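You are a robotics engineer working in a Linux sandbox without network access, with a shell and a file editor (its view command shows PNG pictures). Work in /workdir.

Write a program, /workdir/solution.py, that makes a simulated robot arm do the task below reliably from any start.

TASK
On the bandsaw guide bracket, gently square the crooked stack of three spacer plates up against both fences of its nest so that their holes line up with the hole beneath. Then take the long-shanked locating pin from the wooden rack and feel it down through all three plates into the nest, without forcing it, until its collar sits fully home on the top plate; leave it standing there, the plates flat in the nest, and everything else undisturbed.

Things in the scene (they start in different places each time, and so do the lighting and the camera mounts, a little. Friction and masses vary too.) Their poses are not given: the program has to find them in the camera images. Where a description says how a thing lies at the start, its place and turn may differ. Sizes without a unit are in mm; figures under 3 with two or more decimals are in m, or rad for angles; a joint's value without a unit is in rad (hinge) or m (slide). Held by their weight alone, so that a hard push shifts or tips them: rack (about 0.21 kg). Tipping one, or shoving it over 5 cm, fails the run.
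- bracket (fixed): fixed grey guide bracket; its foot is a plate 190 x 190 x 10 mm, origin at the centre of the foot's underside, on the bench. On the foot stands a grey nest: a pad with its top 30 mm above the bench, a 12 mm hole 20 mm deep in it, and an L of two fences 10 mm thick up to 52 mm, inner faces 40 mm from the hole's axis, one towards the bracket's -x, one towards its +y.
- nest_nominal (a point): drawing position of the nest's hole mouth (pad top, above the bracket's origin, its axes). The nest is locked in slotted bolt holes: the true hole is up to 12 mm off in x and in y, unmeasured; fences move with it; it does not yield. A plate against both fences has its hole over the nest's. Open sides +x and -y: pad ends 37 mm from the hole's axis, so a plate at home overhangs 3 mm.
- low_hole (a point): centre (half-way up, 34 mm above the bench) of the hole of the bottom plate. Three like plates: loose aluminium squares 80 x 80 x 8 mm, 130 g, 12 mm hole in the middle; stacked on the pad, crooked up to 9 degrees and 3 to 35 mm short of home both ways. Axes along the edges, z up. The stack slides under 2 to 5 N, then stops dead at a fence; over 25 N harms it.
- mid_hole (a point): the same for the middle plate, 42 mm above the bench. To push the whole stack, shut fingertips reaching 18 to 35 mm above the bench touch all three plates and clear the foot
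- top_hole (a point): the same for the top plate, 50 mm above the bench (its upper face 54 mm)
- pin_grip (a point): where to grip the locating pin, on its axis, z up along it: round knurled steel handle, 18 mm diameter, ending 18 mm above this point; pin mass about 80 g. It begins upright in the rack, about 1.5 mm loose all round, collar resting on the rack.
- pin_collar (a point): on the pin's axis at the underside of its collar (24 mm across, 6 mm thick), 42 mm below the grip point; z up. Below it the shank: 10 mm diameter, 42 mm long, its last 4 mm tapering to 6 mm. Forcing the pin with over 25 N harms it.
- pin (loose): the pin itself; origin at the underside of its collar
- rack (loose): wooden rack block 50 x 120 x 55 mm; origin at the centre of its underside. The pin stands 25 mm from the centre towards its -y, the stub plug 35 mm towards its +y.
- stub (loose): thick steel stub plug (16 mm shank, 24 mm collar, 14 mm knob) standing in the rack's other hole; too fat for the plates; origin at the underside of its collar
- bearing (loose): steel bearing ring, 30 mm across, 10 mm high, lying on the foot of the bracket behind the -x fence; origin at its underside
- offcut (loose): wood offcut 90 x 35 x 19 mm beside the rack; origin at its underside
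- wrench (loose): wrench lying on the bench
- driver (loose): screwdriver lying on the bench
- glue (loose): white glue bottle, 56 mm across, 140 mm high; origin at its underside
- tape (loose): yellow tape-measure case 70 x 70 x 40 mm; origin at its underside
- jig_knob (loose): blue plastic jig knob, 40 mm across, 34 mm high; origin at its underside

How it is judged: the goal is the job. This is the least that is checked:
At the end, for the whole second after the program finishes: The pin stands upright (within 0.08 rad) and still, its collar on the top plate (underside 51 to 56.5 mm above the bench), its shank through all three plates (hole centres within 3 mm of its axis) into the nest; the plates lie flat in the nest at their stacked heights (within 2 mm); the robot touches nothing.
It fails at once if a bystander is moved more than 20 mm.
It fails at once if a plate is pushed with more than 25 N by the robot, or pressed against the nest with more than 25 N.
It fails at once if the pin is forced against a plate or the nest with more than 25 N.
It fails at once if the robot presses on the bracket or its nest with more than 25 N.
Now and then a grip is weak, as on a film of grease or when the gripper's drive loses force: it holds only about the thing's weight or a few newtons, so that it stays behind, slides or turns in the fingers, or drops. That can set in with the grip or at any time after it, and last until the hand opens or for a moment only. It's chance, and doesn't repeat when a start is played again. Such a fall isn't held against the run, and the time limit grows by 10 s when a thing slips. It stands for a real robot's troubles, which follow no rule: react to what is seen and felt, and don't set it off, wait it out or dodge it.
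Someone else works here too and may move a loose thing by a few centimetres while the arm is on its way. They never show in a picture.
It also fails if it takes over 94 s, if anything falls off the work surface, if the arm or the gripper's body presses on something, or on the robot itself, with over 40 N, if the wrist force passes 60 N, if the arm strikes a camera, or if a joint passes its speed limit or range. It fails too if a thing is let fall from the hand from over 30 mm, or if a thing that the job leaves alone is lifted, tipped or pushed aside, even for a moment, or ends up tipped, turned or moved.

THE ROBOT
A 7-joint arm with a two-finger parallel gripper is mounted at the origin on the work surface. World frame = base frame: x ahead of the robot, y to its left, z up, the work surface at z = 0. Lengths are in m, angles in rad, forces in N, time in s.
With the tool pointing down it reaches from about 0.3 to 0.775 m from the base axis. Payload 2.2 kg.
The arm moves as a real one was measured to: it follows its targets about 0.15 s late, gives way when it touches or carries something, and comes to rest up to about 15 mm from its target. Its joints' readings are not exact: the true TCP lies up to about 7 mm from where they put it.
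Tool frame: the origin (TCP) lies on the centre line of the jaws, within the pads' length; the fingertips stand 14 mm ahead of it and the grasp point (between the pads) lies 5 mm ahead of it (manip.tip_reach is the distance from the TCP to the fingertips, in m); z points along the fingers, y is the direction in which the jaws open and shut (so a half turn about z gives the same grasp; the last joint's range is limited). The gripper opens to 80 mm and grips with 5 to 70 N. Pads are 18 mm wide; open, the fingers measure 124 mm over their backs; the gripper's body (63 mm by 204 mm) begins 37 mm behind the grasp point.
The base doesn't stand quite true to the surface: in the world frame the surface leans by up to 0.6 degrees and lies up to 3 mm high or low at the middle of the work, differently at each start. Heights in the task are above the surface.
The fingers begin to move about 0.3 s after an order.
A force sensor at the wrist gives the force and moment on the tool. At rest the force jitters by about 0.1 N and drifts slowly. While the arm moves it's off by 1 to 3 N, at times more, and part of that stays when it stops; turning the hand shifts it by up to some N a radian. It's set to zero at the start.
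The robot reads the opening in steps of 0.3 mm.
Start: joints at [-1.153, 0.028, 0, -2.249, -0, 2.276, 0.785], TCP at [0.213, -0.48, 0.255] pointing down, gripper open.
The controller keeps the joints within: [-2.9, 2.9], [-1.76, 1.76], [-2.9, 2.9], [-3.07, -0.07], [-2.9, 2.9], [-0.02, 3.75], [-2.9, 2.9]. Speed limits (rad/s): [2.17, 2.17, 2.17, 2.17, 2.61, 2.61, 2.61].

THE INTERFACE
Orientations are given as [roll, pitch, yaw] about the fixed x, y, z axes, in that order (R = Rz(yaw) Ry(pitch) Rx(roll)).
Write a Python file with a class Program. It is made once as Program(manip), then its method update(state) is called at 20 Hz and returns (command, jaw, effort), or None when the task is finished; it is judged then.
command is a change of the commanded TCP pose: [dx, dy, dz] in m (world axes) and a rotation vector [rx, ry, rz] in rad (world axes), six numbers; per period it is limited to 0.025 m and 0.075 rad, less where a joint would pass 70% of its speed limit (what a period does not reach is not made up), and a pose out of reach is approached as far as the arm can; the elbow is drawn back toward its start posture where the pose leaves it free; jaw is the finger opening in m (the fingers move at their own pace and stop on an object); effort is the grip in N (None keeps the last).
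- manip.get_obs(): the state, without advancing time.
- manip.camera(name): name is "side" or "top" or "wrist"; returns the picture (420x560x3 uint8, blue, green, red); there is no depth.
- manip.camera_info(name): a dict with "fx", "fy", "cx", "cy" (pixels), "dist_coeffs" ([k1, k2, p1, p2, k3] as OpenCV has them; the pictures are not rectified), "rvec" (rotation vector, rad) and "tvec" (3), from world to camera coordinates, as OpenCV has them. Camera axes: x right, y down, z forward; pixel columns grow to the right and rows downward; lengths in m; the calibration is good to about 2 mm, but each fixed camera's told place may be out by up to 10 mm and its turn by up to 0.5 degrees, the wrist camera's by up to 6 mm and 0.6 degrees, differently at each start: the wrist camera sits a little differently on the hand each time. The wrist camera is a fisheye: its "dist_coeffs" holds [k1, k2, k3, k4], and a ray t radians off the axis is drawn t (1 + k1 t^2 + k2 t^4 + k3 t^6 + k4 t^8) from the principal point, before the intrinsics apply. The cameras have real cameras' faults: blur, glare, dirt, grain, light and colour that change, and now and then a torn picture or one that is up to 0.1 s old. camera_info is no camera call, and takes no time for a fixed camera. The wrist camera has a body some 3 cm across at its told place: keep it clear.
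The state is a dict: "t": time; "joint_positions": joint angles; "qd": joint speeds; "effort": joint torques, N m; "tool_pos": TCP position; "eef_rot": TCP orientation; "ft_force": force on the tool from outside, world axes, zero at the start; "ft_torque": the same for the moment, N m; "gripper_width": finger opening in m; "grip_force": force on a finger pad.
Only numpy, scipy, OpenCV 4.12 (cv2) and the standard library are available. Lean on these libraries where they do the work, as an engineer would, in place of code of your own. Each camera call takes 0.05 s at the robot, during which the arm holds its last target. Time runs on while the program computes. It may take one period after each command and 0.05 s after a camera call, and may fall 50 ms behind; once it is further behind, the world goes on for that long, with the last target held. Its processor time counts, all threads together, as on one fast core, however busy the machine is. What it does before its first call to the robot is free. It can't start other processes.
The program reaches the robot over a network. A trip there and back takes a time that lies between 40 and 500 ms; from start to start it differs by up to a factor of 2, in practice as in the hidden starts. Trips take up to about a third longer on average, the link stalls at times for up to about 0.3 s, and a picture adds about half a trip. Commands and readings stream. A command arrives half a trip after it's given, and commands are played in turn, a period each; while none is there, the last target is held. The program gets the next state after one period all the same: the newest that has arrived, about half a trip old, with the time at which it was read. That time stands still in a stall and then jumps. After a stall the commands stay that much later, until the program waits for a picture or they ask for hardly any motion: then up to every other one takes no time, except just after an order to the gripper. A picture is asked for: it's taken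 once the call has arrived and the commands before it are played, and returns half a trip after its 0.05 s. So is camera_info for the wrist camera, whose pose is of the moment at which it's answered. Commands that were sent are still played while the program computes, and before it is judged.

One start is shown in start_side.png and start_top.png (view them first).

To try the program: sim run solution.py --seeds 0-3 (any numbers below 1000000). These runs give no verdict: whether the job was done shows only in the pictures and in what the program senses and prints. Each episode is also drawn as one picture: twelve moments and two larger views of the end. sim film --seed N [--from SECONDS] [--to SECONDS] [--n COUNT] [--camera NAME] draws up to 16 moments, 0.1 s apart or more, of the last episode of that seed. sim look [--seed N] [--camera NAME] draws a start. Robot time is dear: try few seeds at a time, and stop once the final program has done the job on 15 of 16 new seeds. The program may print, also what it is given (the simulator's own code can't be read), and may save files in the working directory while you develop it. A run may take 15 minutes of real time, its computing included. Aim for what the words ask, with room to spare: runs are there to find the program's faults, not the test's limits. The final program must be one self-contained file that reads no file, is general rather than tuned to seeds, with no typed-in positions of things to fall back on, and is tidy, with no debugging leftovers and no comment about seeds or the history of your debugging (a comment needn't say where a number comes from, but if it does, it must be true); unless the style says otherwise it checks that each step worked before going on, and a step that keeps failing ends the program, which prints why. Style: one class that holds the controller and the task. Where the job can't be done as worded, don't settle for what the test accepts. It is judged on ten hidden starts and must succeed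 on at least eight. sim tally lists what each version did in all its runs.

View /workdir/start_side.png

View /workdir/start_top.png

```bash
cd /workdir; ls -la; sim --help; sim run --help; sim look --help; sim film --help; nproc; python3 -c "import cv2,scipy,numpy;print(cv2.__version__,scipy.__version__,numpy.__version__)"
```

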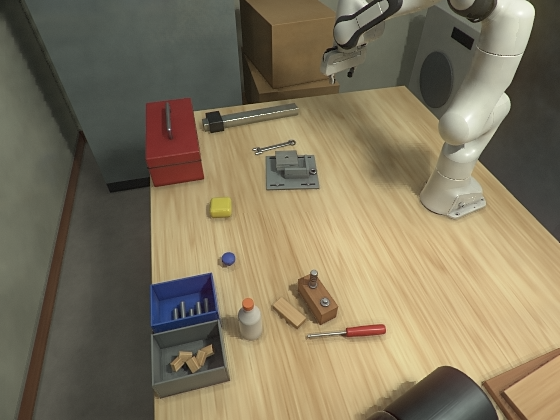

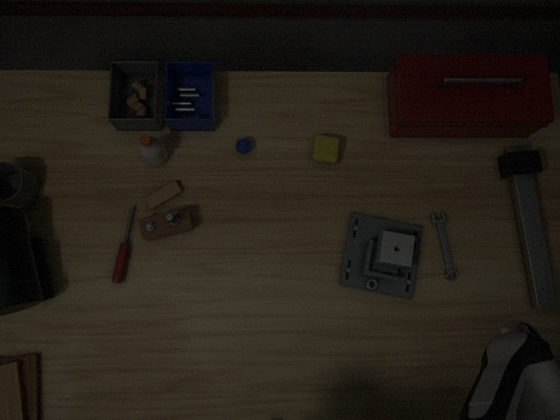

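```text
total 588
drwxr-xr-x  3 agent agent   4096 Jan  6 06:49 .
drwxr-xr-x 23 root  root    4096 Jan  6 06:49 ..
drwxr-xr-x  2 agent agent   4096 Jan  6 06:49 pics
-rw-r--r--  1 agent agent 299280 Jan  1  1970 start_side.png
-rw-r--r--  1 agent agent 283334 Jan  1  1970 start_top.png
usage: sim [-h] {run,look,film,tally} ...

positional arguments:
  {run,look,film,tally}

options:
  -h, --help            show this help message and exit
usage: sim run [-h] [--seeds SEEDS] [--film] program

positional arguments:
  program

options:
  -h, --help     show this help message and exit
  --seeds SEEDS
  --film
usage: sim look [-h] [--seed SEED] [--camera CAMERA]

options:
  -h, --help       show this help message and exit
  --seed SEED
  --camera CAMERA
usage: sim film [-h] [--seed SEED] [--from START] [--to STOP] [--n N]
                [--camera CAMERA]

options:
  -h, --help       show this help message and exit
  --seed SEED
  --from START
  --to STOP
  --n N
  --camera CAMERA
4
4.12.0 1.16.1 2.3.5
```

```bash
cd /workdir; for s in 0 1 2 3 4 5; do sim look --seed $s --camera top; done; sim look --seed 0 --camera wrist; sim look --seed 1; ls pics; sim tally
```

```text
picture: /workdir/pics/look_1.png
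picture: /workdir/pics/look_2.png
picture: /workdir/pics/look_3.png
picture: /workdir/pics/look_4.png
picture: /workdir/pics/look_5.png
picture: /workdir/pics/look_6.png
picture: /workdir/pics/look_7.png
picture: /workdir/pics/look_8.png
look_1.png
look_2.png
look_3.png
look_4.png
look_5.png
look_6.png
look_7.png
look_8.png
no runs yet
```

```bash
cd /workdir; python3 -c "
import cv2,numpy as np
I=[cv2.imread(f'pics/look_{i}.png') for i in range(1,9)]
print([i.shape for i in I])
I=[cv2.resize(i,(560,420)) for i in I]
cv2.imwrite('m.png',np.vstack([np.hstack(I[0:3]),np.hstack(I[3:6]),np.hstack(I[6:8]+[I[0]*0])]))"
```

View /workdir/m.png

```text
[(420, 560, 3), (420, 560, 3), (420, 560, 3), (420, 560, 3), (420, 560, 3), (420, 560, 3), (420, 560, 3), (420, 560, 3)]
```

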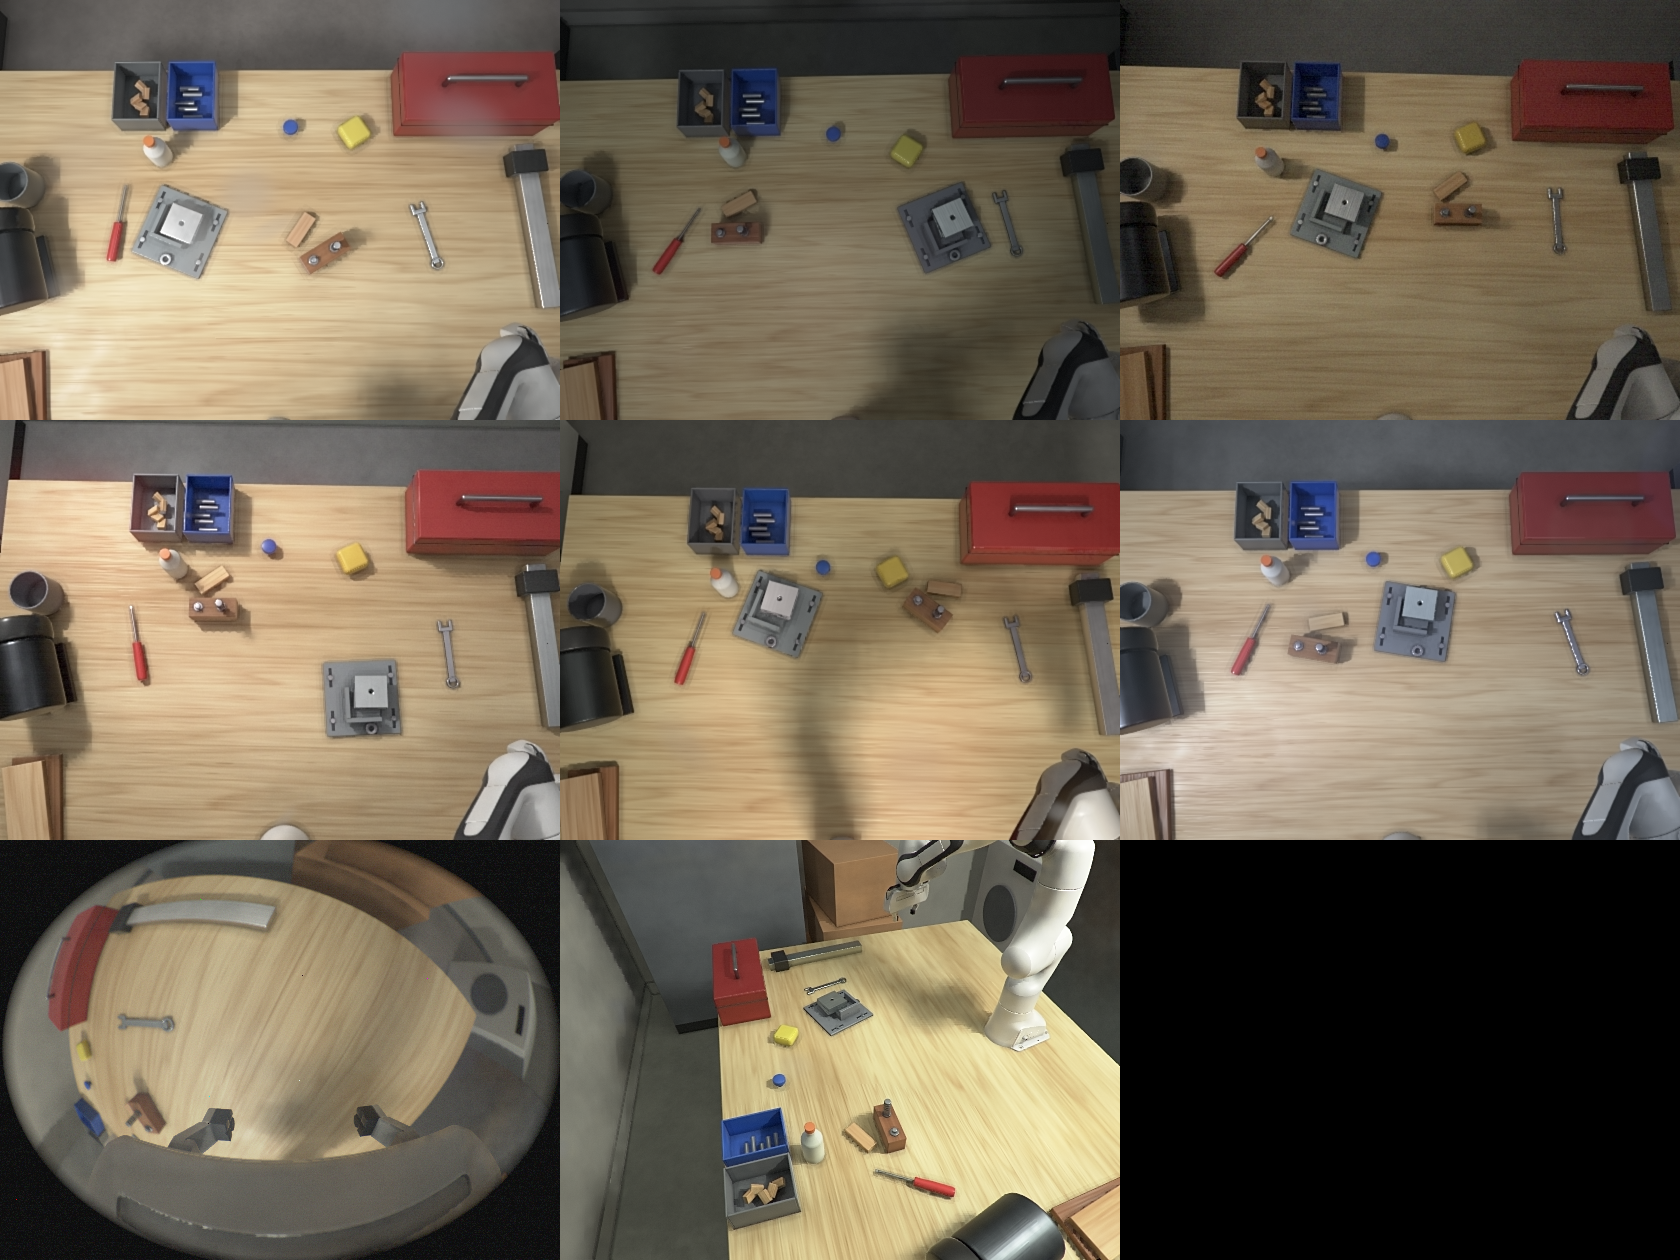

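```bash
cd /workdir; mkdir -p d; cat > p0.py <<'E'
import numpy as np, cv2, pickle, time, os
class Program:
    def __init__(s,m):
        s.m=m
        D={}
        print(m.get_obs(), m.tip_reach, [a for a in dir(m) if a[0]!='_'])
        for c in ['top','side','wrist']:
            D[c]=(m.camera(c),m.camera_info(c)); print(c,D[c][1], m.get_obs()['t'])
        D['obs']=m.get_obs()
        pickle.dump(D,open('d/p0_%d.pkl'%(time.time()*1000),'wb'))
    def update(s,st):
        return None
E
sim run p0.py --seeds 0-1; ls d
```

```text
seed 0: ran (1.69 s)
  peaks (forces smoothed over 0.04 s; joint_speed as a share of its limit): {'wrist_N': 0.06, 'joint_speed': 0.0}
  printed:
    {'t': 0.0, 'joint_positions': array([-1.15311237e+00,  3.11542937e-02,  1.23745287e-04, -2.24815997e+00,
           -1.18362678e-06,  2.27630442e+00,  7.85423237e-01]), 'qd': array([-9.74820969e-04, -6.47173770e-05, -9.07190551e-04,  6.54554653e-04,
            5.03198597e-04,  1.71433467e-03,  1.89520295e-04]), 'effort': array([-7.07832041e-02, -2.99975580e+01, -2.13052171e-02,  2.13956008e+01,
            4.75814232e-01,  2.42220412e+00, -7.45170713e-02]), 'tool_pos': array([ 0.21300226, -0.4797932 ,  0.2531851 ]), 'eef_rot': array([-3.14158978e+00,  3.00983842e-03, -1.15301414e+00]), 'ft_force': array([0., 0., 0.]), 'ft_torque': array([-0.00152335, -0.00098536, -0.00229136]), 'grip_force': 0.0, 'gripper_width': 0.080618} 0.0136 ['IKError', 'camera', 'camera_info', 'get_obs', 'tip_reach']
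    top {'fx': 468.37, 'fy': 468.37, 'cx': 279.5, 'cy': 209.5, 'dist_coeffs': array([0., 0., 0., 0., 0.]), 'rvec': array([ 2.12181689, -2.14419397,  0.17460269]), 'tvec': array([9.85841547e-04, 5.81466582e-01, 1.13340426e+00])} 0.1
    side {'fx': 377.475, 'fy': 377.06666666666666, 'cx': 287.94083333333333, 'cy': 210.02499999999998, 'dist_coeffs': array([-5.457e-02,  6.415e-02,  2.800e-04, -1.000e-05, -2.073e-02]), 'rvec': array([ 0.31006306,  2.79982962, -1.1344688 ]), 'tvec': array([ 0.55690869, -0.02539328,  1.29614984])} 0.2167
    wrist {'fx': 189.95666666666668, 'fy': 169.06166666666667, 'cx': 279.7741666666667, 'cy': 214.01500000000001, 'dist_coeffs': array([-0.01477, -0.03108,  0.00975, -0.00104]), 'rvec': array([-0.62225131,  2.94672889,  0.5603908 ]), 'tvec': array([0.0082431 , 0.44079315, 0.53023015])} 0.375
seed 1: ran (1.69 s)
  peaks (forces smoothed over 0.04 s; joint_speed as a share of its limit): {'wrist_N': 0.06, 'joint_speed': 0.0}
  printed:
    {'t': 0.0, 'joint_positions': array([-1.15309744e+00,  3.11645853e-02,  1.02828077e-04, -2.24817602e+00,
            2.83426219e-06,  2.27634289e+00,  7.85393751e-01]), 'qd': array([-8.40647311e-04, -1.50457265e-04,  1.09414745e-03,  1.08287176e-04,
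           -6.09723447e-05,  9.90648044e-04,  7.62909848e-04]), 'effort': array([  0.22521076, -30.03776747,   0.26790202,  21.3823433 ,
             0.47995973,   2.42118593,  -0.07471504]), 'tool_pos': array([ 0.21300003, -0.47979505,  0.25317611]), 'eef_rot': array([-3.14158729e+00,  2.99771227e-03, -1.15299324e+00]), 'ft_force': array([0., 0., 0.]), 'ft_torque': array([ 0.00226113, -0.00517337,  0.00153059]), 'grip_force': 0.0, 'gripper_width': 0.080618} 0.0136 ['IKError', 'camera', 'camera_info', 'get_obs', 'tip_reach']
    top {'fx': 468.37, 'fy': 468.37, 'cx': 279.5, 'cy': 209.5, 'dist_coeffs': array([0., 0., 0., 0., 0.]), 'rvec': array([ 2.11105877, -2.15488823,  0.17429841]), 'tvec': array([0.02498038, 0.57056476, 1.15284839])} 0.1
    side {'fx': 377.475, 'fy': 377.06666666666666, 'cx': 287.94083333333333, 'cy': 210.02499999999998, 'dist_coeffs': array([-5.457e-02,  6.415e-02,  2.800e-04, -1.000e-05, -2.073e-02]), 'rvec': array([ 0.37746227,  2.79852668, -1.14542801]), 'tvec': array([ 0.54827938, -0.05563558,  1.319252  ])} 0.2167
    wrist {'fx': 189.95666666666668, 'fy': 169.06166666666667, 'cx': 279.7741666666667, 'cy': 214.01500000000001, 'dist_coeffs': array([-0.01477, -0.03108,  0.00975, -0.00104]), 'rvec': array([-0.62225108,  2.94672906,  0.56038947]), 'tvec': array([0.00824457, 0.4407924 , 0.53023213])} 0.375
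2 run
p0_1799218251068.pkl
p0_1799218251137.pkl
```

```bash
cd /workdir; python3 -c "
import pickle,glob,numpy as np,cv2
from scipy.spatial.transform import Rotation as R
np.set_printoptions(precision=4,suppress=True)
for f in sorted(glob.glob('d/p0*')):
    D=pickle.load(open(f,'rb'))
    for c in ['top','side','wrist']:
        i=D[c][1];Rc=R.from_rotvec(i['rvec']).as_matrix();p=-Rc.T@i['tvec'];print(c,p,Rc[2])
    o=D['obs'];Rt=R.from_euler('xyz',o['eef_rot']).as_matrix()
    print(Rt.T@(p-o['tool_pos']));print(Rt.T@Rc.T)
cv2.imwrite('m.png',cv2.resize(D['wrist'][0],None,fx=2.5,fy=2.5,interpolation=cv2.INTER_CUBIC))
I=[cv2.imread(f'pics/look_{i}.png') for i in range(1,7)]
c=[(180,230),(390,228),(217,213),(362,278),(218,193),(295,200)]
r=[(322,250),(176,230),(337,213),(213,188),(368,188),(195,226)]
a=[cv2.resize(i[y-60:y+60,x-60:x+60],None,fx=4,fy=4,interpolation=cv2.INTER_CUBIC) for i,(x,y) in zip(I+I,c+r)]
cv2.imwrite('m2.png',np.vstack([np.hstack(a[k:k+4]) for k in (0,4,8)]))
"
```

View /workdir/m2.png

View /workdir/m.png

```text
top [0.3721 0.0113 1.2315] [ 0.1656  0.0016 -0.9862]
side [0.7763 0.7878 0.906 ] [-0.1793 -0.6772 -0.7136]
wrist [ 0.2524 -0.5496  0.3313] [-0.1493  0.3355 -0.9301]
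[ 0.0796 -0.0077 -0.0784]
[[-0.0014 -0.9312 -0.3644]
 [ 1.     -0.0017  0.0004]
 [-0.0009 -0.3644  0.9312]]
top [ 0.3855 -0.0079  1.2141] [ 0.1658  0.0023 -0.9862]
side [0.7696 0.768  0.8992] [-0.1725 -0.6763 -0.7162]
wrist [ 0.2524 -0.5496  0.3313] [-0.1493  0.3355 -0.9301]
[ 0.0795 -0.0077 -0.0783]
[[-0.0014 -0.9312 -0.3645]
 [ 1.     -0.0016  0.0004]
 [-0.0009 -0.3645  0.9312]]
```

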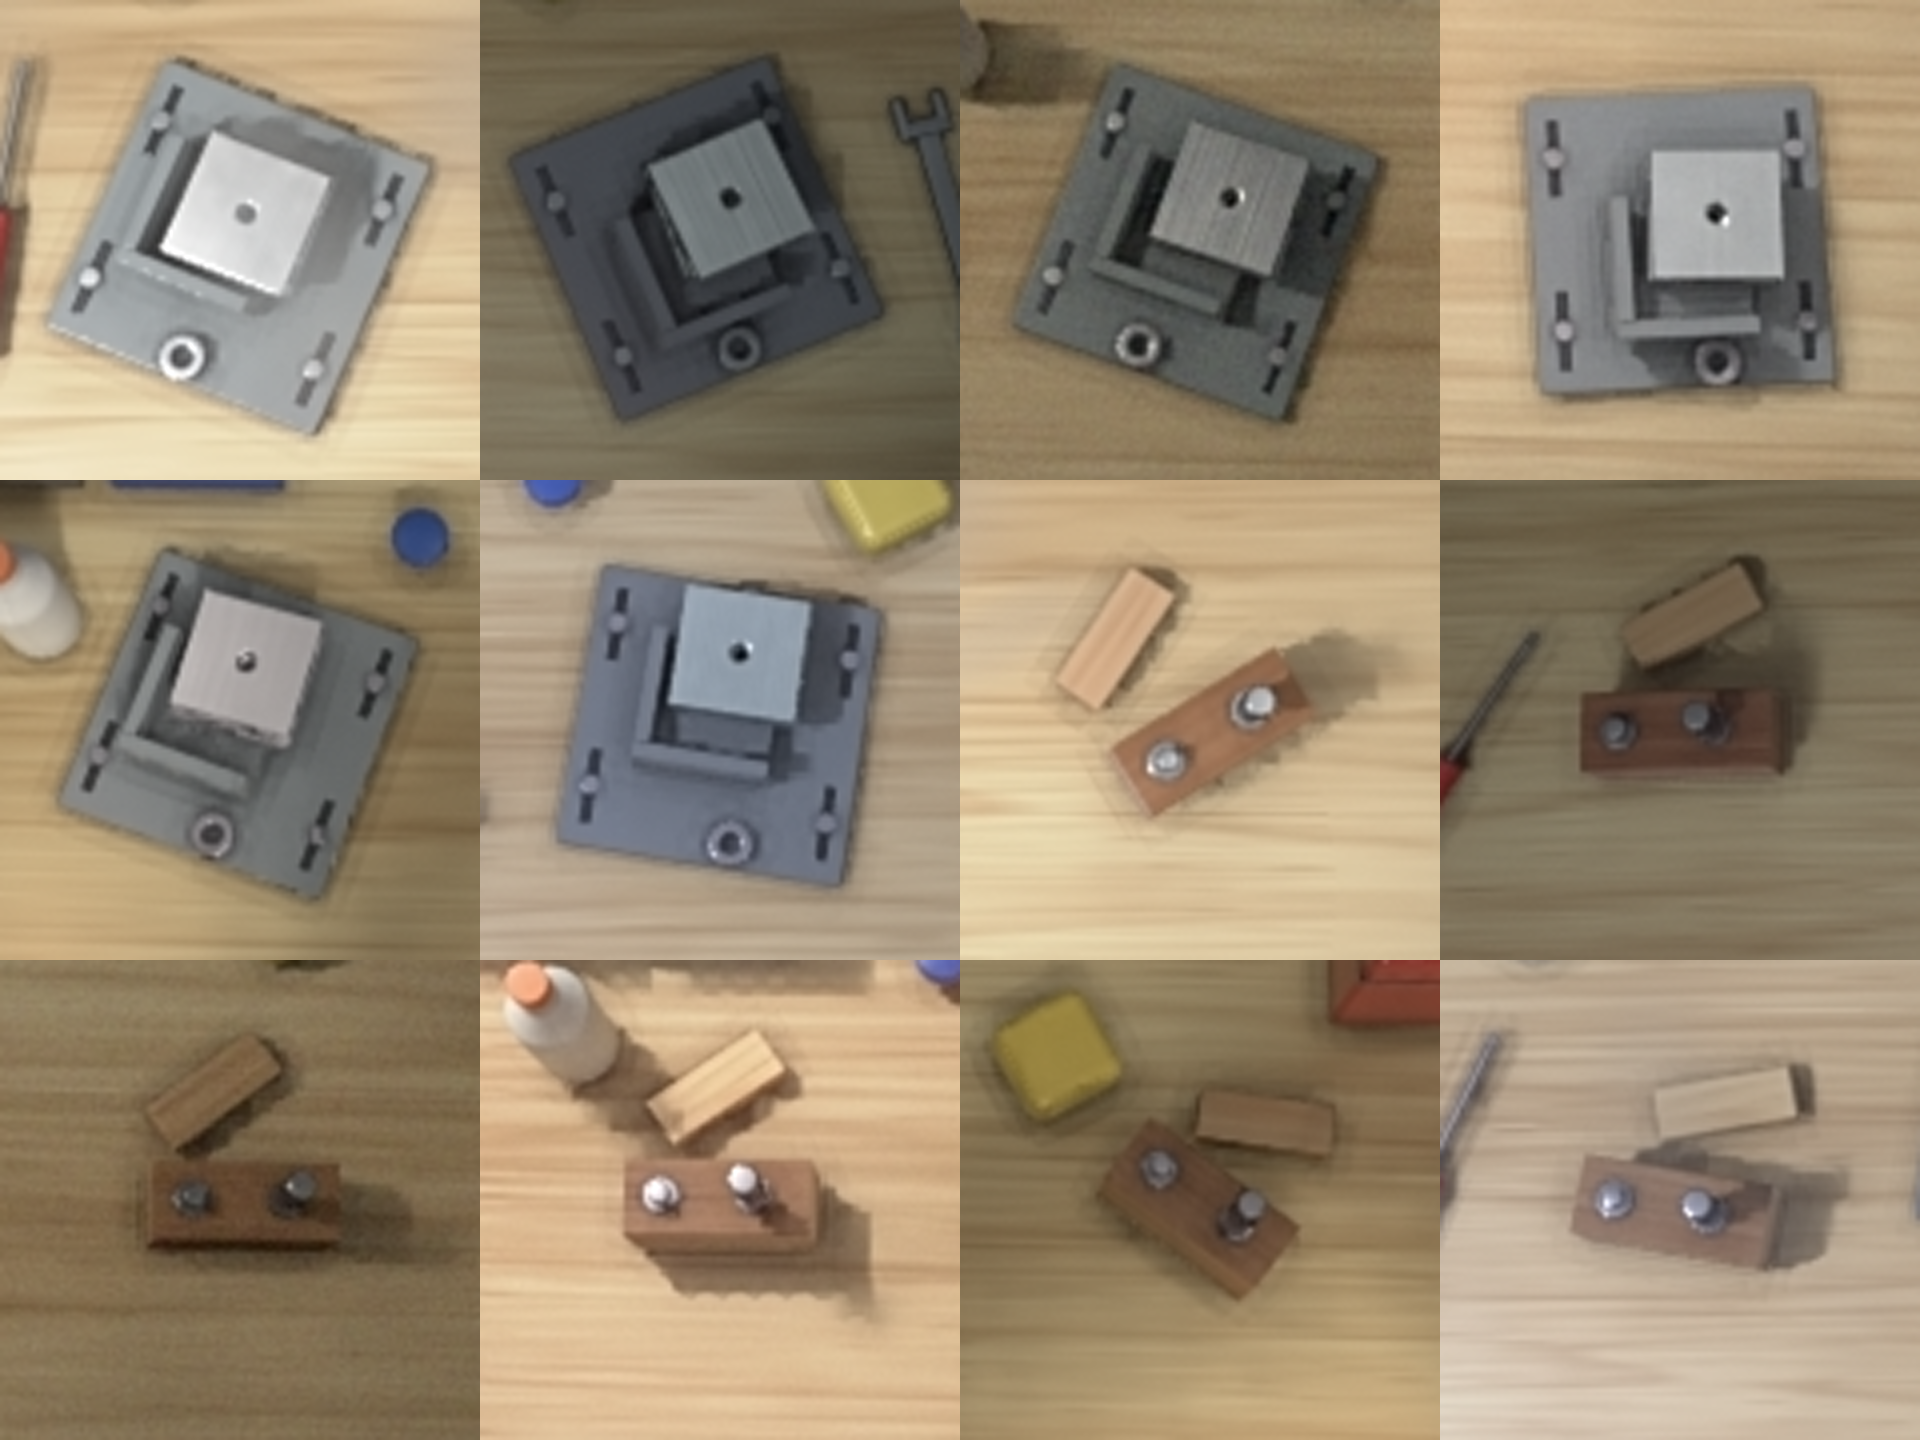

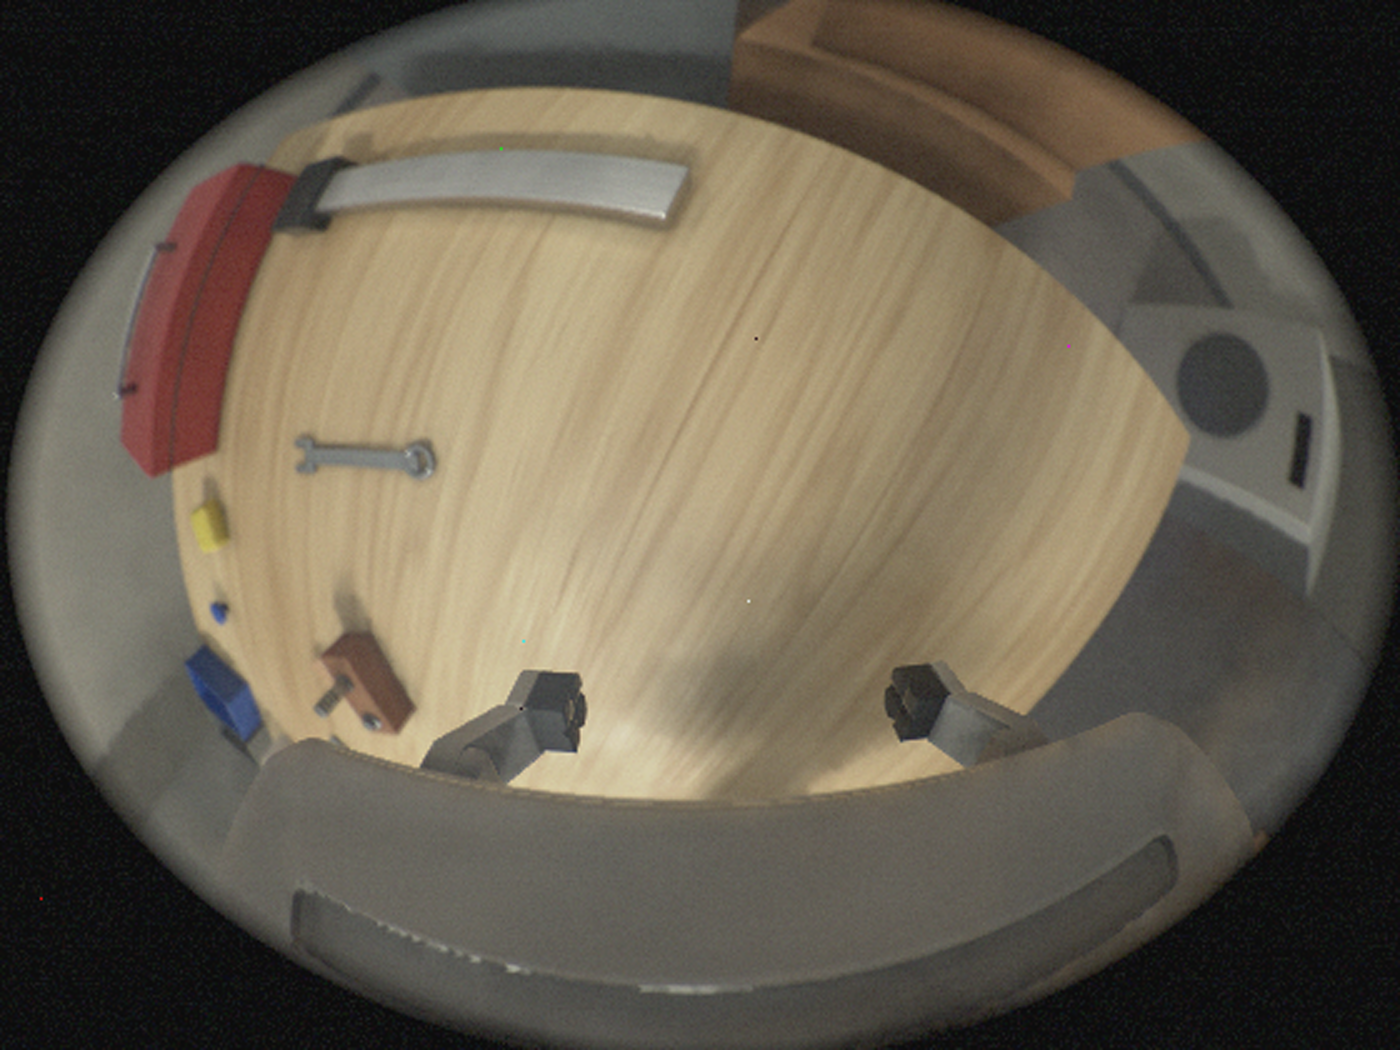

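```bash
cd /workdir; mkdir -p tops; for s in $(seq 0 47); do f=$(sim look --seed $s --camera top | awk '{print $2}'); mv $f tops/$(printf %03d $s).png; done; python3 -c "
import cv2,numpy as np,glob
I=[cv2.imread(f)[50:350,60:520] for f in sorted(glob.glob('tops/*'))[6:36]]
cv2.imwrite('m.png',np.vstack([np.hstack(I[k:k+5]) for k in range(0,30,5)]))"
```

View /workdir/m.png

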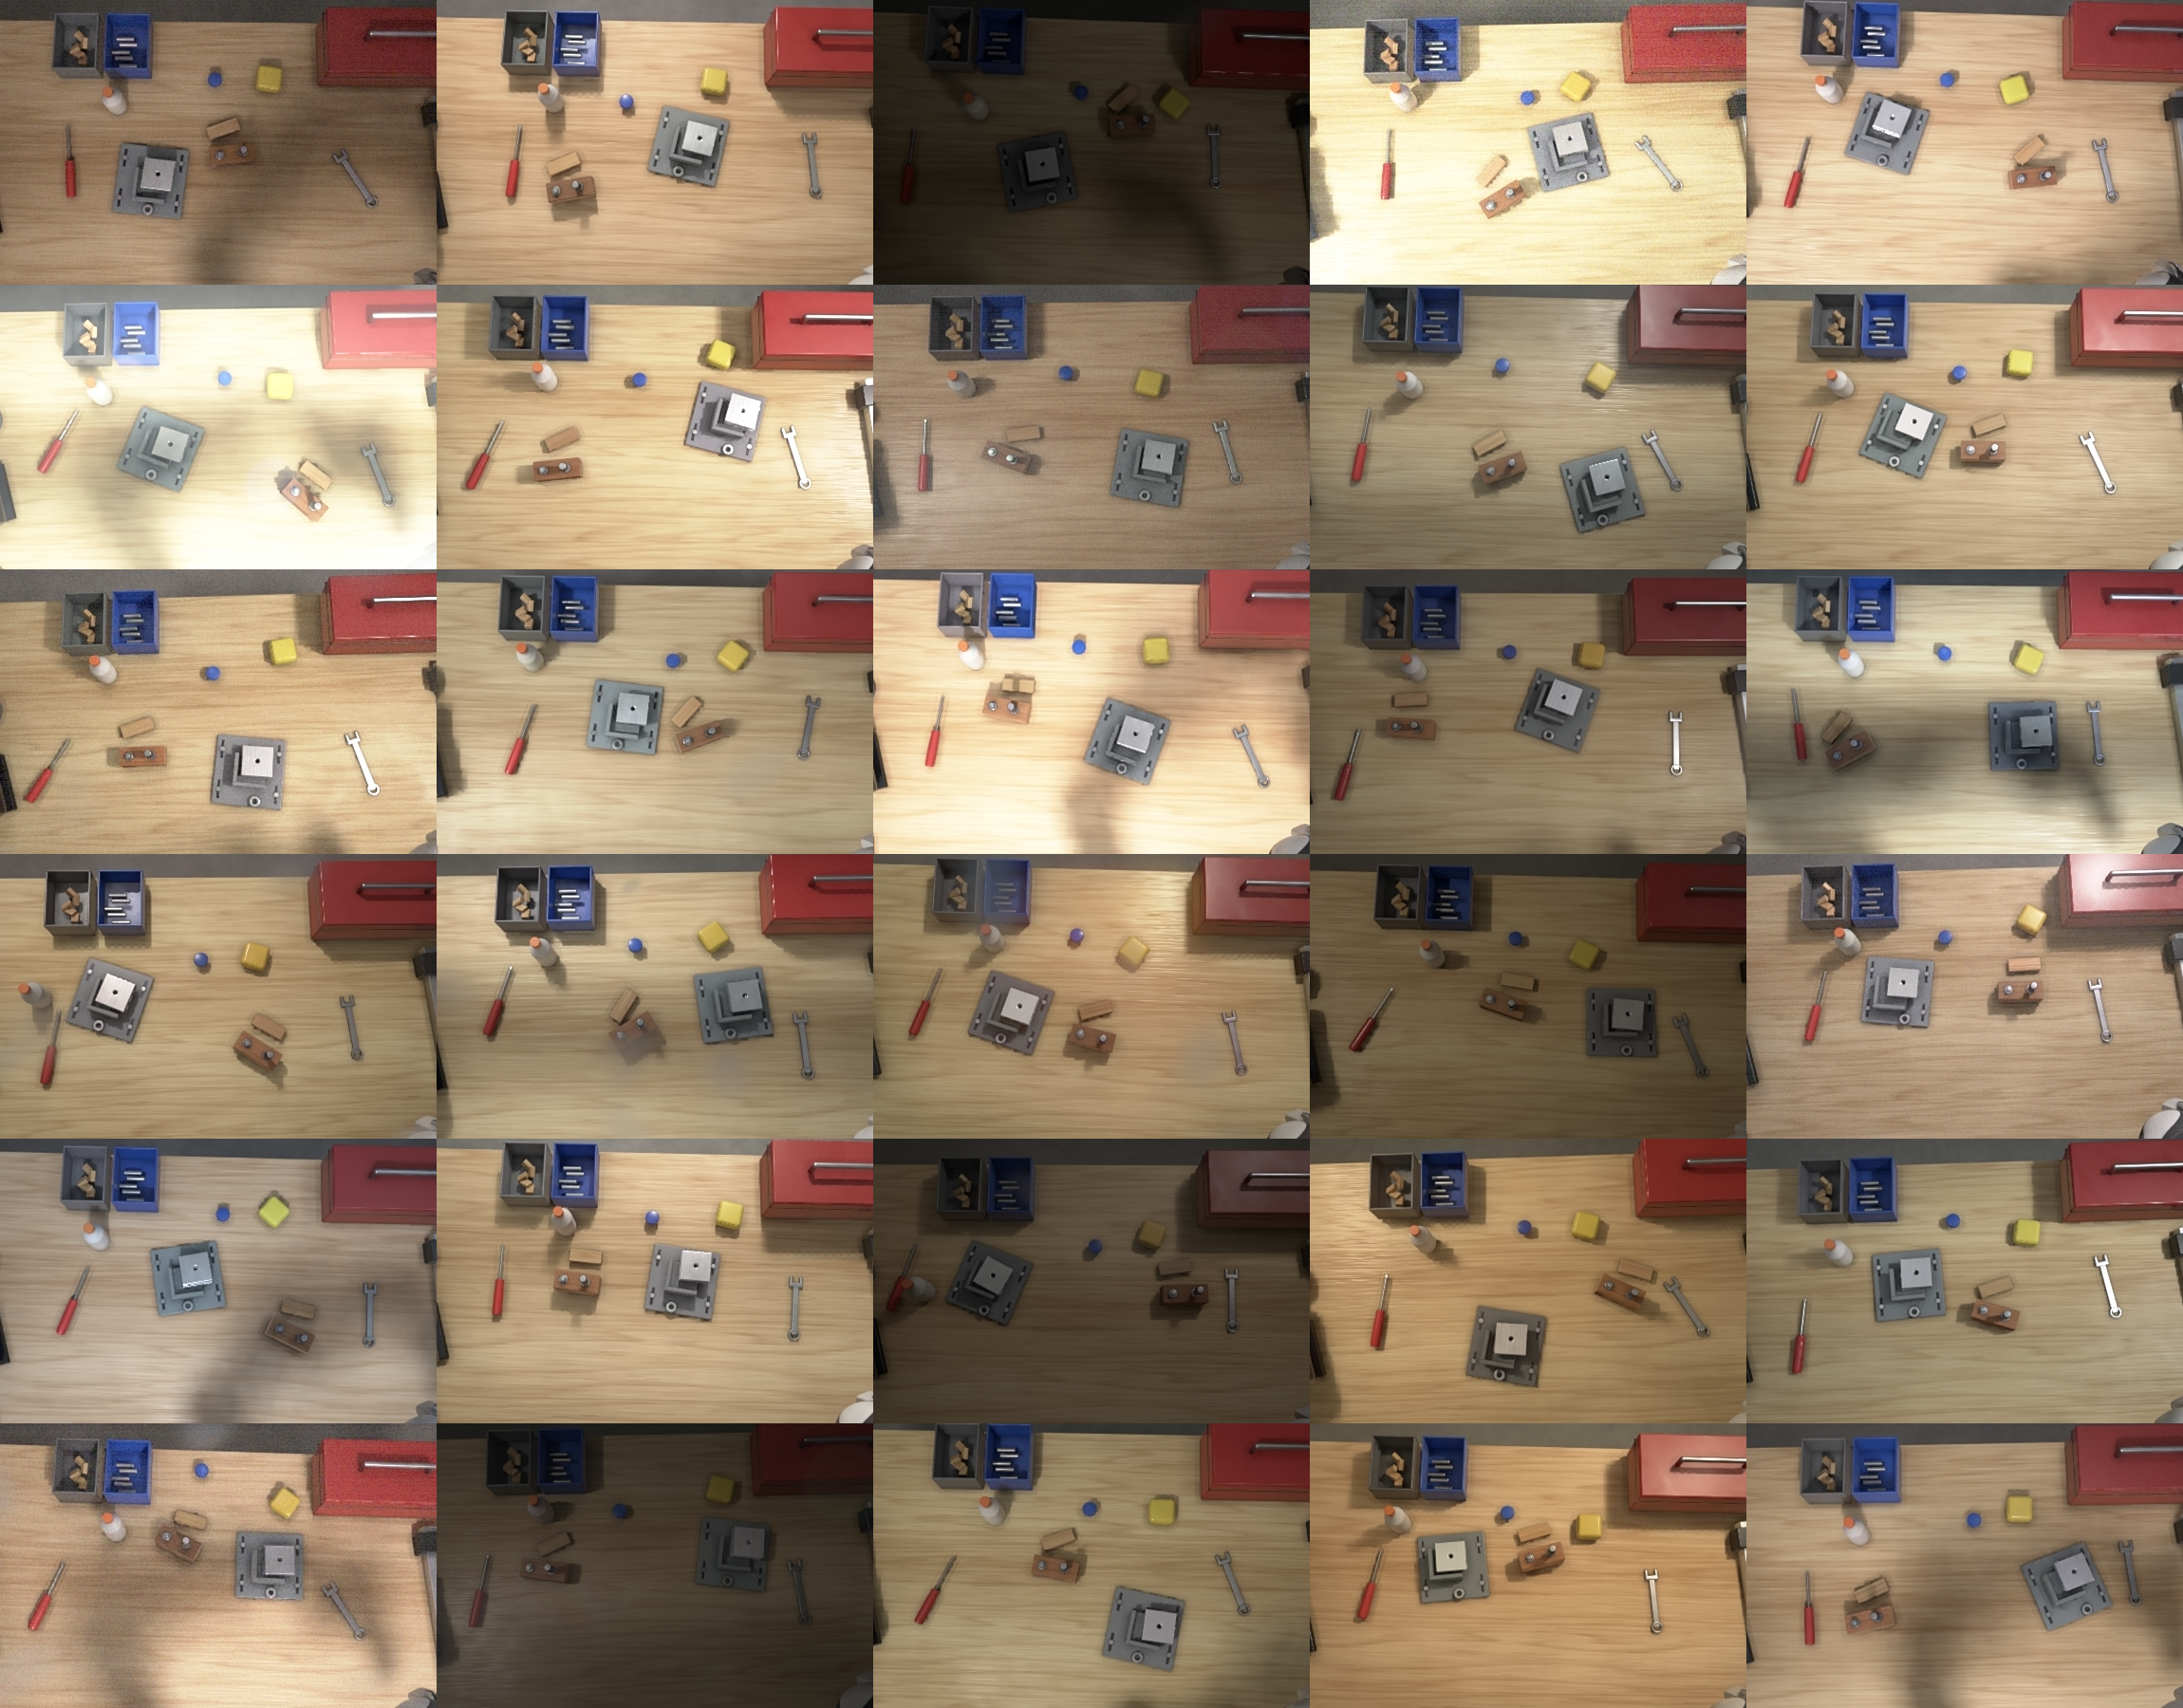

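```bash
cd /workdir; cat > vis0.py <<'E'
import numpy as np, cv2
from scipy.spatial.transform import Rotation as Rot
def rz(a):
    c,s=np.cos(a),np.sin(a); return np.array([[c,-s,0],[s,c,0],[0,0,1.]])
def proj(P,info):
    R=Rot.from_rotvec(info['rvec']).as_matrix(); q=P@R.T+info['tvec']
    d=info['dist_coeffs']
    if len(d)==4:
        r=np.hypot(q[...,0],q[...,1])+1e-12; t=np.arctan2(r,q[...,2]); t2=t*t
        s=t*(1+t2*(d[0]+t2*(d[1]+t2*(d[2]+t2*d[3]))))/r
    else: s=1/q[...,2]
    return np.stack([info['fx']*q[...,0]*s+info['cx'],info['fy']*q[...,1]*s+info['cy']],-1)
def ortho(img,info,z,res=.004):
    X,Y=np.meshgrid(np.arange(.2,.86,res),np.arange(-.56,.56,res),indexing='ij')
    uv=proj(np.dstack([X,Y,X*0+z]),info).astype('f4')
    return cv2.remap(img,uv,None,cv2.INTER_LINEAR,borderMode=cv2.BORDER_REPLICATE),X,Y
def tints(img):
    f=cv2.GaussianBlur(img.astype('f4'),(0,0),.9)
    L=np.log(f+.04*np.median(f))
    grey=L[...,0]-L[...,2]; red=L[...,2]-L[...,1]
    return np.dstack([grey-np.median(grey[100:350,80:480]),red-np.median(red[100:350,80:480])])
def search(F,X,Y,tmpl,half,angles,res=.004):
    n=int(half/res); g=np.arange(-n,n+1)*res; U,V=np.meshgrid(g,g,indexing='ij'); best=(-9,)
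    for a in angles:
        c,s=np.cos(a),np.sin(a)
        T,M=tmpl(c*U+s*V,-s*U+c*V); M=M.astype('f4'); N=M.sum()
        T=((T-(T*M).sum()/N)*M).astype('f4'); T/=np.linalg.norm(T)
        num=cv2.matchTemplate(F,T,cv2.TM_CCORR); m=cv2.matchTemplate(F,M,cv2.TM_CCORR); q=cv2.matchTemplate(F*F,M,cv2.TM_CCORR)
        S=num/np.sqrt(q-m*m/N+N*.03**2)
        i,j=np.unravel_index(S.argmax(),S.shape)
        if S[i,j]>best[0]: best=(S[i,j],X[i+n,j+n],Y[i+n,j+n],a)
    return best
def foot(u,v):
    d=np.maximum(abs(u),abs(v)); return (d<.095)*1., d<.12
def rack(u,v):
    d=np.maximum(abs(u)-.025,abs(v)-.06)
    return (d<0)*1.-1.5*((np.hypot(u,v+.025)<.012)|(np.hypot(u,v-.035)<.012)), d<.016
def detect(img,info):
    T=tints(img)
    F,X,Y=ortho(T,info,.01); b=search(np.clip(F[...,0],-.1,.5),X,Y,foot,.17,np.radians(np.arange(-45,45,5)))
    F,X,Y=ortho(T,info,.055); r=F[...,1]; r=np.clip(np.minimum(r,1.0-r),-.15,.35)
    r=search(r,X,Y,rack,.088,np.radians(np.arange(-90,90,7.5)))
    return b,r
if __name__=='__main__':
    import glob,pickle,time
    info=pickle.load(open(sorted(glob.glob('d/p0*'))[0],'rb'))['top'][1]
    out=[]
    for f in sorted(glob.glob('tops/*'))+['start_top.png']:
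        im=cv2.imread(f); t=time.time(); b,r=detect(im,info); print(f,np.round(b,3),np.round(r,3),round(time.time()-t,2))
        im=np.clip(im*(130/np.median(im)),0,255).astype('u1')
        for o,(w,h,z) in ((b,(.095,.095,.01)),(r,(.025,.06,.055))):
            P=np.array([[w,h,z],[w,-h,z],[-w,-h,z],[-w,h,z]])@rz(o[3]).T+[o[1],o[2],0]
            cv2.polylines(im,[proj(P,info).round().astype('i4')],True,(0,255,0),1)
        out.append(im[100:320,90:490][::,::])
    cv2.imwrite('m.png',cv2.resize(np.vstack([np.hstack(out[k:k+7]) for k in range(0,49,7)]),None,fx=.7,fy=.7,interpolation=cv2.INTER_AREA))
E
python3 vis0.py
```

View /workdir/m.png

```text
tops/000.png [ 0.918  0.524  0.276 -0.436] [ 0.801  0.46  -0.1    0.524] 0.15
tops/001.png [ 0.937  0.524 -0.26   0.349] [0.711 0.516 0.28  0.   ] 0.12
tops/002.png [ 0.946  0.572  0.184 -0.349] [ 0.569  0.556 -0.136  0.   ] 0.15
tops/003.png [ 0.948  0.396 -0.192  0.   ] [ 0.381  0.504  0.364 -1.571] 0.17
tops/004.png [ 0.932  0.624  0.18  -0.349] [ 0.594  0.62  -0.216 -0.654] 0.16
tops/005.png [ 0.95   0.6   -0.028 -0.175] [ 0.601  0.528  0.236 -0.131] 0.16
tops/006.png [ 0.939  0.5    0.176 -0.087] [ 0.608  0.564 -0.052  0.131] 0.15
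tops/007.png [ 0.957  0.592 -0.108 -0.262] [0.531 0.476 0.216 0.131] 0.15
tops/008.png [0.954 0.524 0.136 0.175] [ 0.605  0.64  -0.128  0.   ] 0.15
tops/009.png [ 0.877  0.572 -0.124  0.262] [0.788 0.444 0.056 0.524] 0.15
tops/010.png [ 0.932  0.636  0.204 -0.349] [ 0.749  0.496 -0.196  0.131] 0.15
tops/011.png [ 0.919  0.548  0.148 -0.349] [ 0.653  0.396 -0.236 -0.785] 0.15
tops/012.png [ 0.926  0.616 -0.212 -0.262] [0.711 0.484 0.252 0.   ] 0.14
tops/013.png [ 0.94   0.488 -0.172 -0.175] [ 0.442  0.52   0.22  -0.393] 0.14
tops/014.png [ 0.947  0.428 -0.212  0.262] [0.759 0.488 0.056 0.262] 0.1
tops/015.png [ 0.936  0.584  0.16  -0.436] [ 0.613  0.528 -0.06   0.   ] 0.1
tops/016.png [ 0.929  0.436 -0.092 -0.087] [0.768 0.48  0.192 0.   ] 0.1
tops/017.png [ 0.941  0.592  0.068 -0.175] [ 0.696  0.528 -0.132  0.393] 0.1
tops/018.png [ 0.942  0.52  -0.112 -0.349] [ 0.604  0.608  0.22  -0.262] 0.1
tops/019.png [ 0.938  0.608 -0.096 -0.349] [ 0.669  0.556  0.308 -0.131] 0.1
tops/020.png [ 0.948  0.532 -0.176  0.   ] [0.723 0.5   0.296 0.524] 0.1
tops/021.png [ 0.934  0.6    0.288 -0.349] [ 0.738  0.448 -0.116 -0.524] 0.11
tops/022.png [ 0.942  0.576 -0.232  0.087] [0.574 0.508 0.048 0.524] 0.14
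tops/023.png [ 0.899  0.564  0.212 -0.349] [ 0.674  0.484 -0.012 -0.262] 0.14
tops/024.png [ 0.938  0.524 -0.268  0.   ] [ 0.632  0.576  0.056 -0.393] 0.14
tops/025.png [ 0.935  0.62   0.172 -0.087] [ 0.481  0.608 -0.164  0.   ] 0.14
tops/026.png [0.935 0.612 0.072 0.087] [ 0.583  0.448 -0.204 -0.393] 0.14
tops/027.png [ 0.946  0.6   -0.092 -0.175] [ 0.64   0.6    0.2   -0.131] 0.14
tops/028.png [ 0.941  0.608  0.272 -0.436] [ 0.47   0.552 -0.264  0.   ] 0.15
tops/029.png [ 0.923  0.424  0.052 -0.175] [ 0.565  0.56  -0.26  -0.524] 0.15
tops/030.png [0.954 0.596 0.144 0.087] [ 0.613  0.5   -0.092 -0.262] 0.15
tops/031.png [ 0.935  0.6   -0.156 -0.087] [ 0.584  0.664  0.096 -0.524] 0.14
tops/032.png [ 0.933  0.632 -0.236 -0.175] [ 0.548  0.588  0.292 -0.131] 0.14
tops/033.png [ 0.947  0.428 -0.152 -0.262] [ 0.715  0.592  0.084 -0.131] 0.17
tops/034.png [0.942 0.604 0.196 0.087] [ 0.506  0.624 -0.052  0.262] 0.16
tops/035.png [ 0.946  0.54  -0.292  0.349] [0.651 0.456 0.248 0.262] 0.15
tops/036.png [ 0.937  0.456  0.176 -0.087] [ 0.746  0.436 -0.08   0.393] 0.17
tops/037.png [ 0.939  0.432 -0.228  0.175] [ 0.522  0.496  0.088 -0.654] 0.17
tops/038.png [0.942 0.46  0.096 0.087] [ 0.464  0.564 -0.256 -0.524] 0.12
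tops/039.png [ 0.896  0.548 -0.144 -0.175] [0.612 0.568 0.2   0.   ] 0.1
tops/040.png [ 0.948  0.592 -0.232 -0.349] [ 0.636  0.636  0.184 -0.262] 0.16
tops/041.png [0.935 0.616 0.204 0.262] [ 0.553  0.604 -0.056  0.393] 0.16
tops/042.png [0.946 0.652 0.112 0.087] [ 0.626  0.48  -0.164  0.   ] 0.16
tops/043.png [0.939 0.652 0.236 0.262] [ 0.515  0.528 -0.252 -0.393] 0.12
tops/044.png [0.938 0.516 0.084 0.349] [ 0.765  0.404 -0.16  -0.393] 0.17
tops/045.png [0.948 0.46  0.136 0.262] [ 0.653  0.48  -0.236 -0.393] 0.16
tops/046.png [0.945 0.688 0.168 0.087] [ 0.643  0.64  -0.224  0.131] 0.18
tops/047.png [ 0.916  0.452  0.056 -0.349] [ 0.551  0.58  -0.136  0.131] 0.14
start_top.png [ 0.93   0.452 -0.248 -0.175] [0.535 0.54  0.308 0.262] 0.15
```

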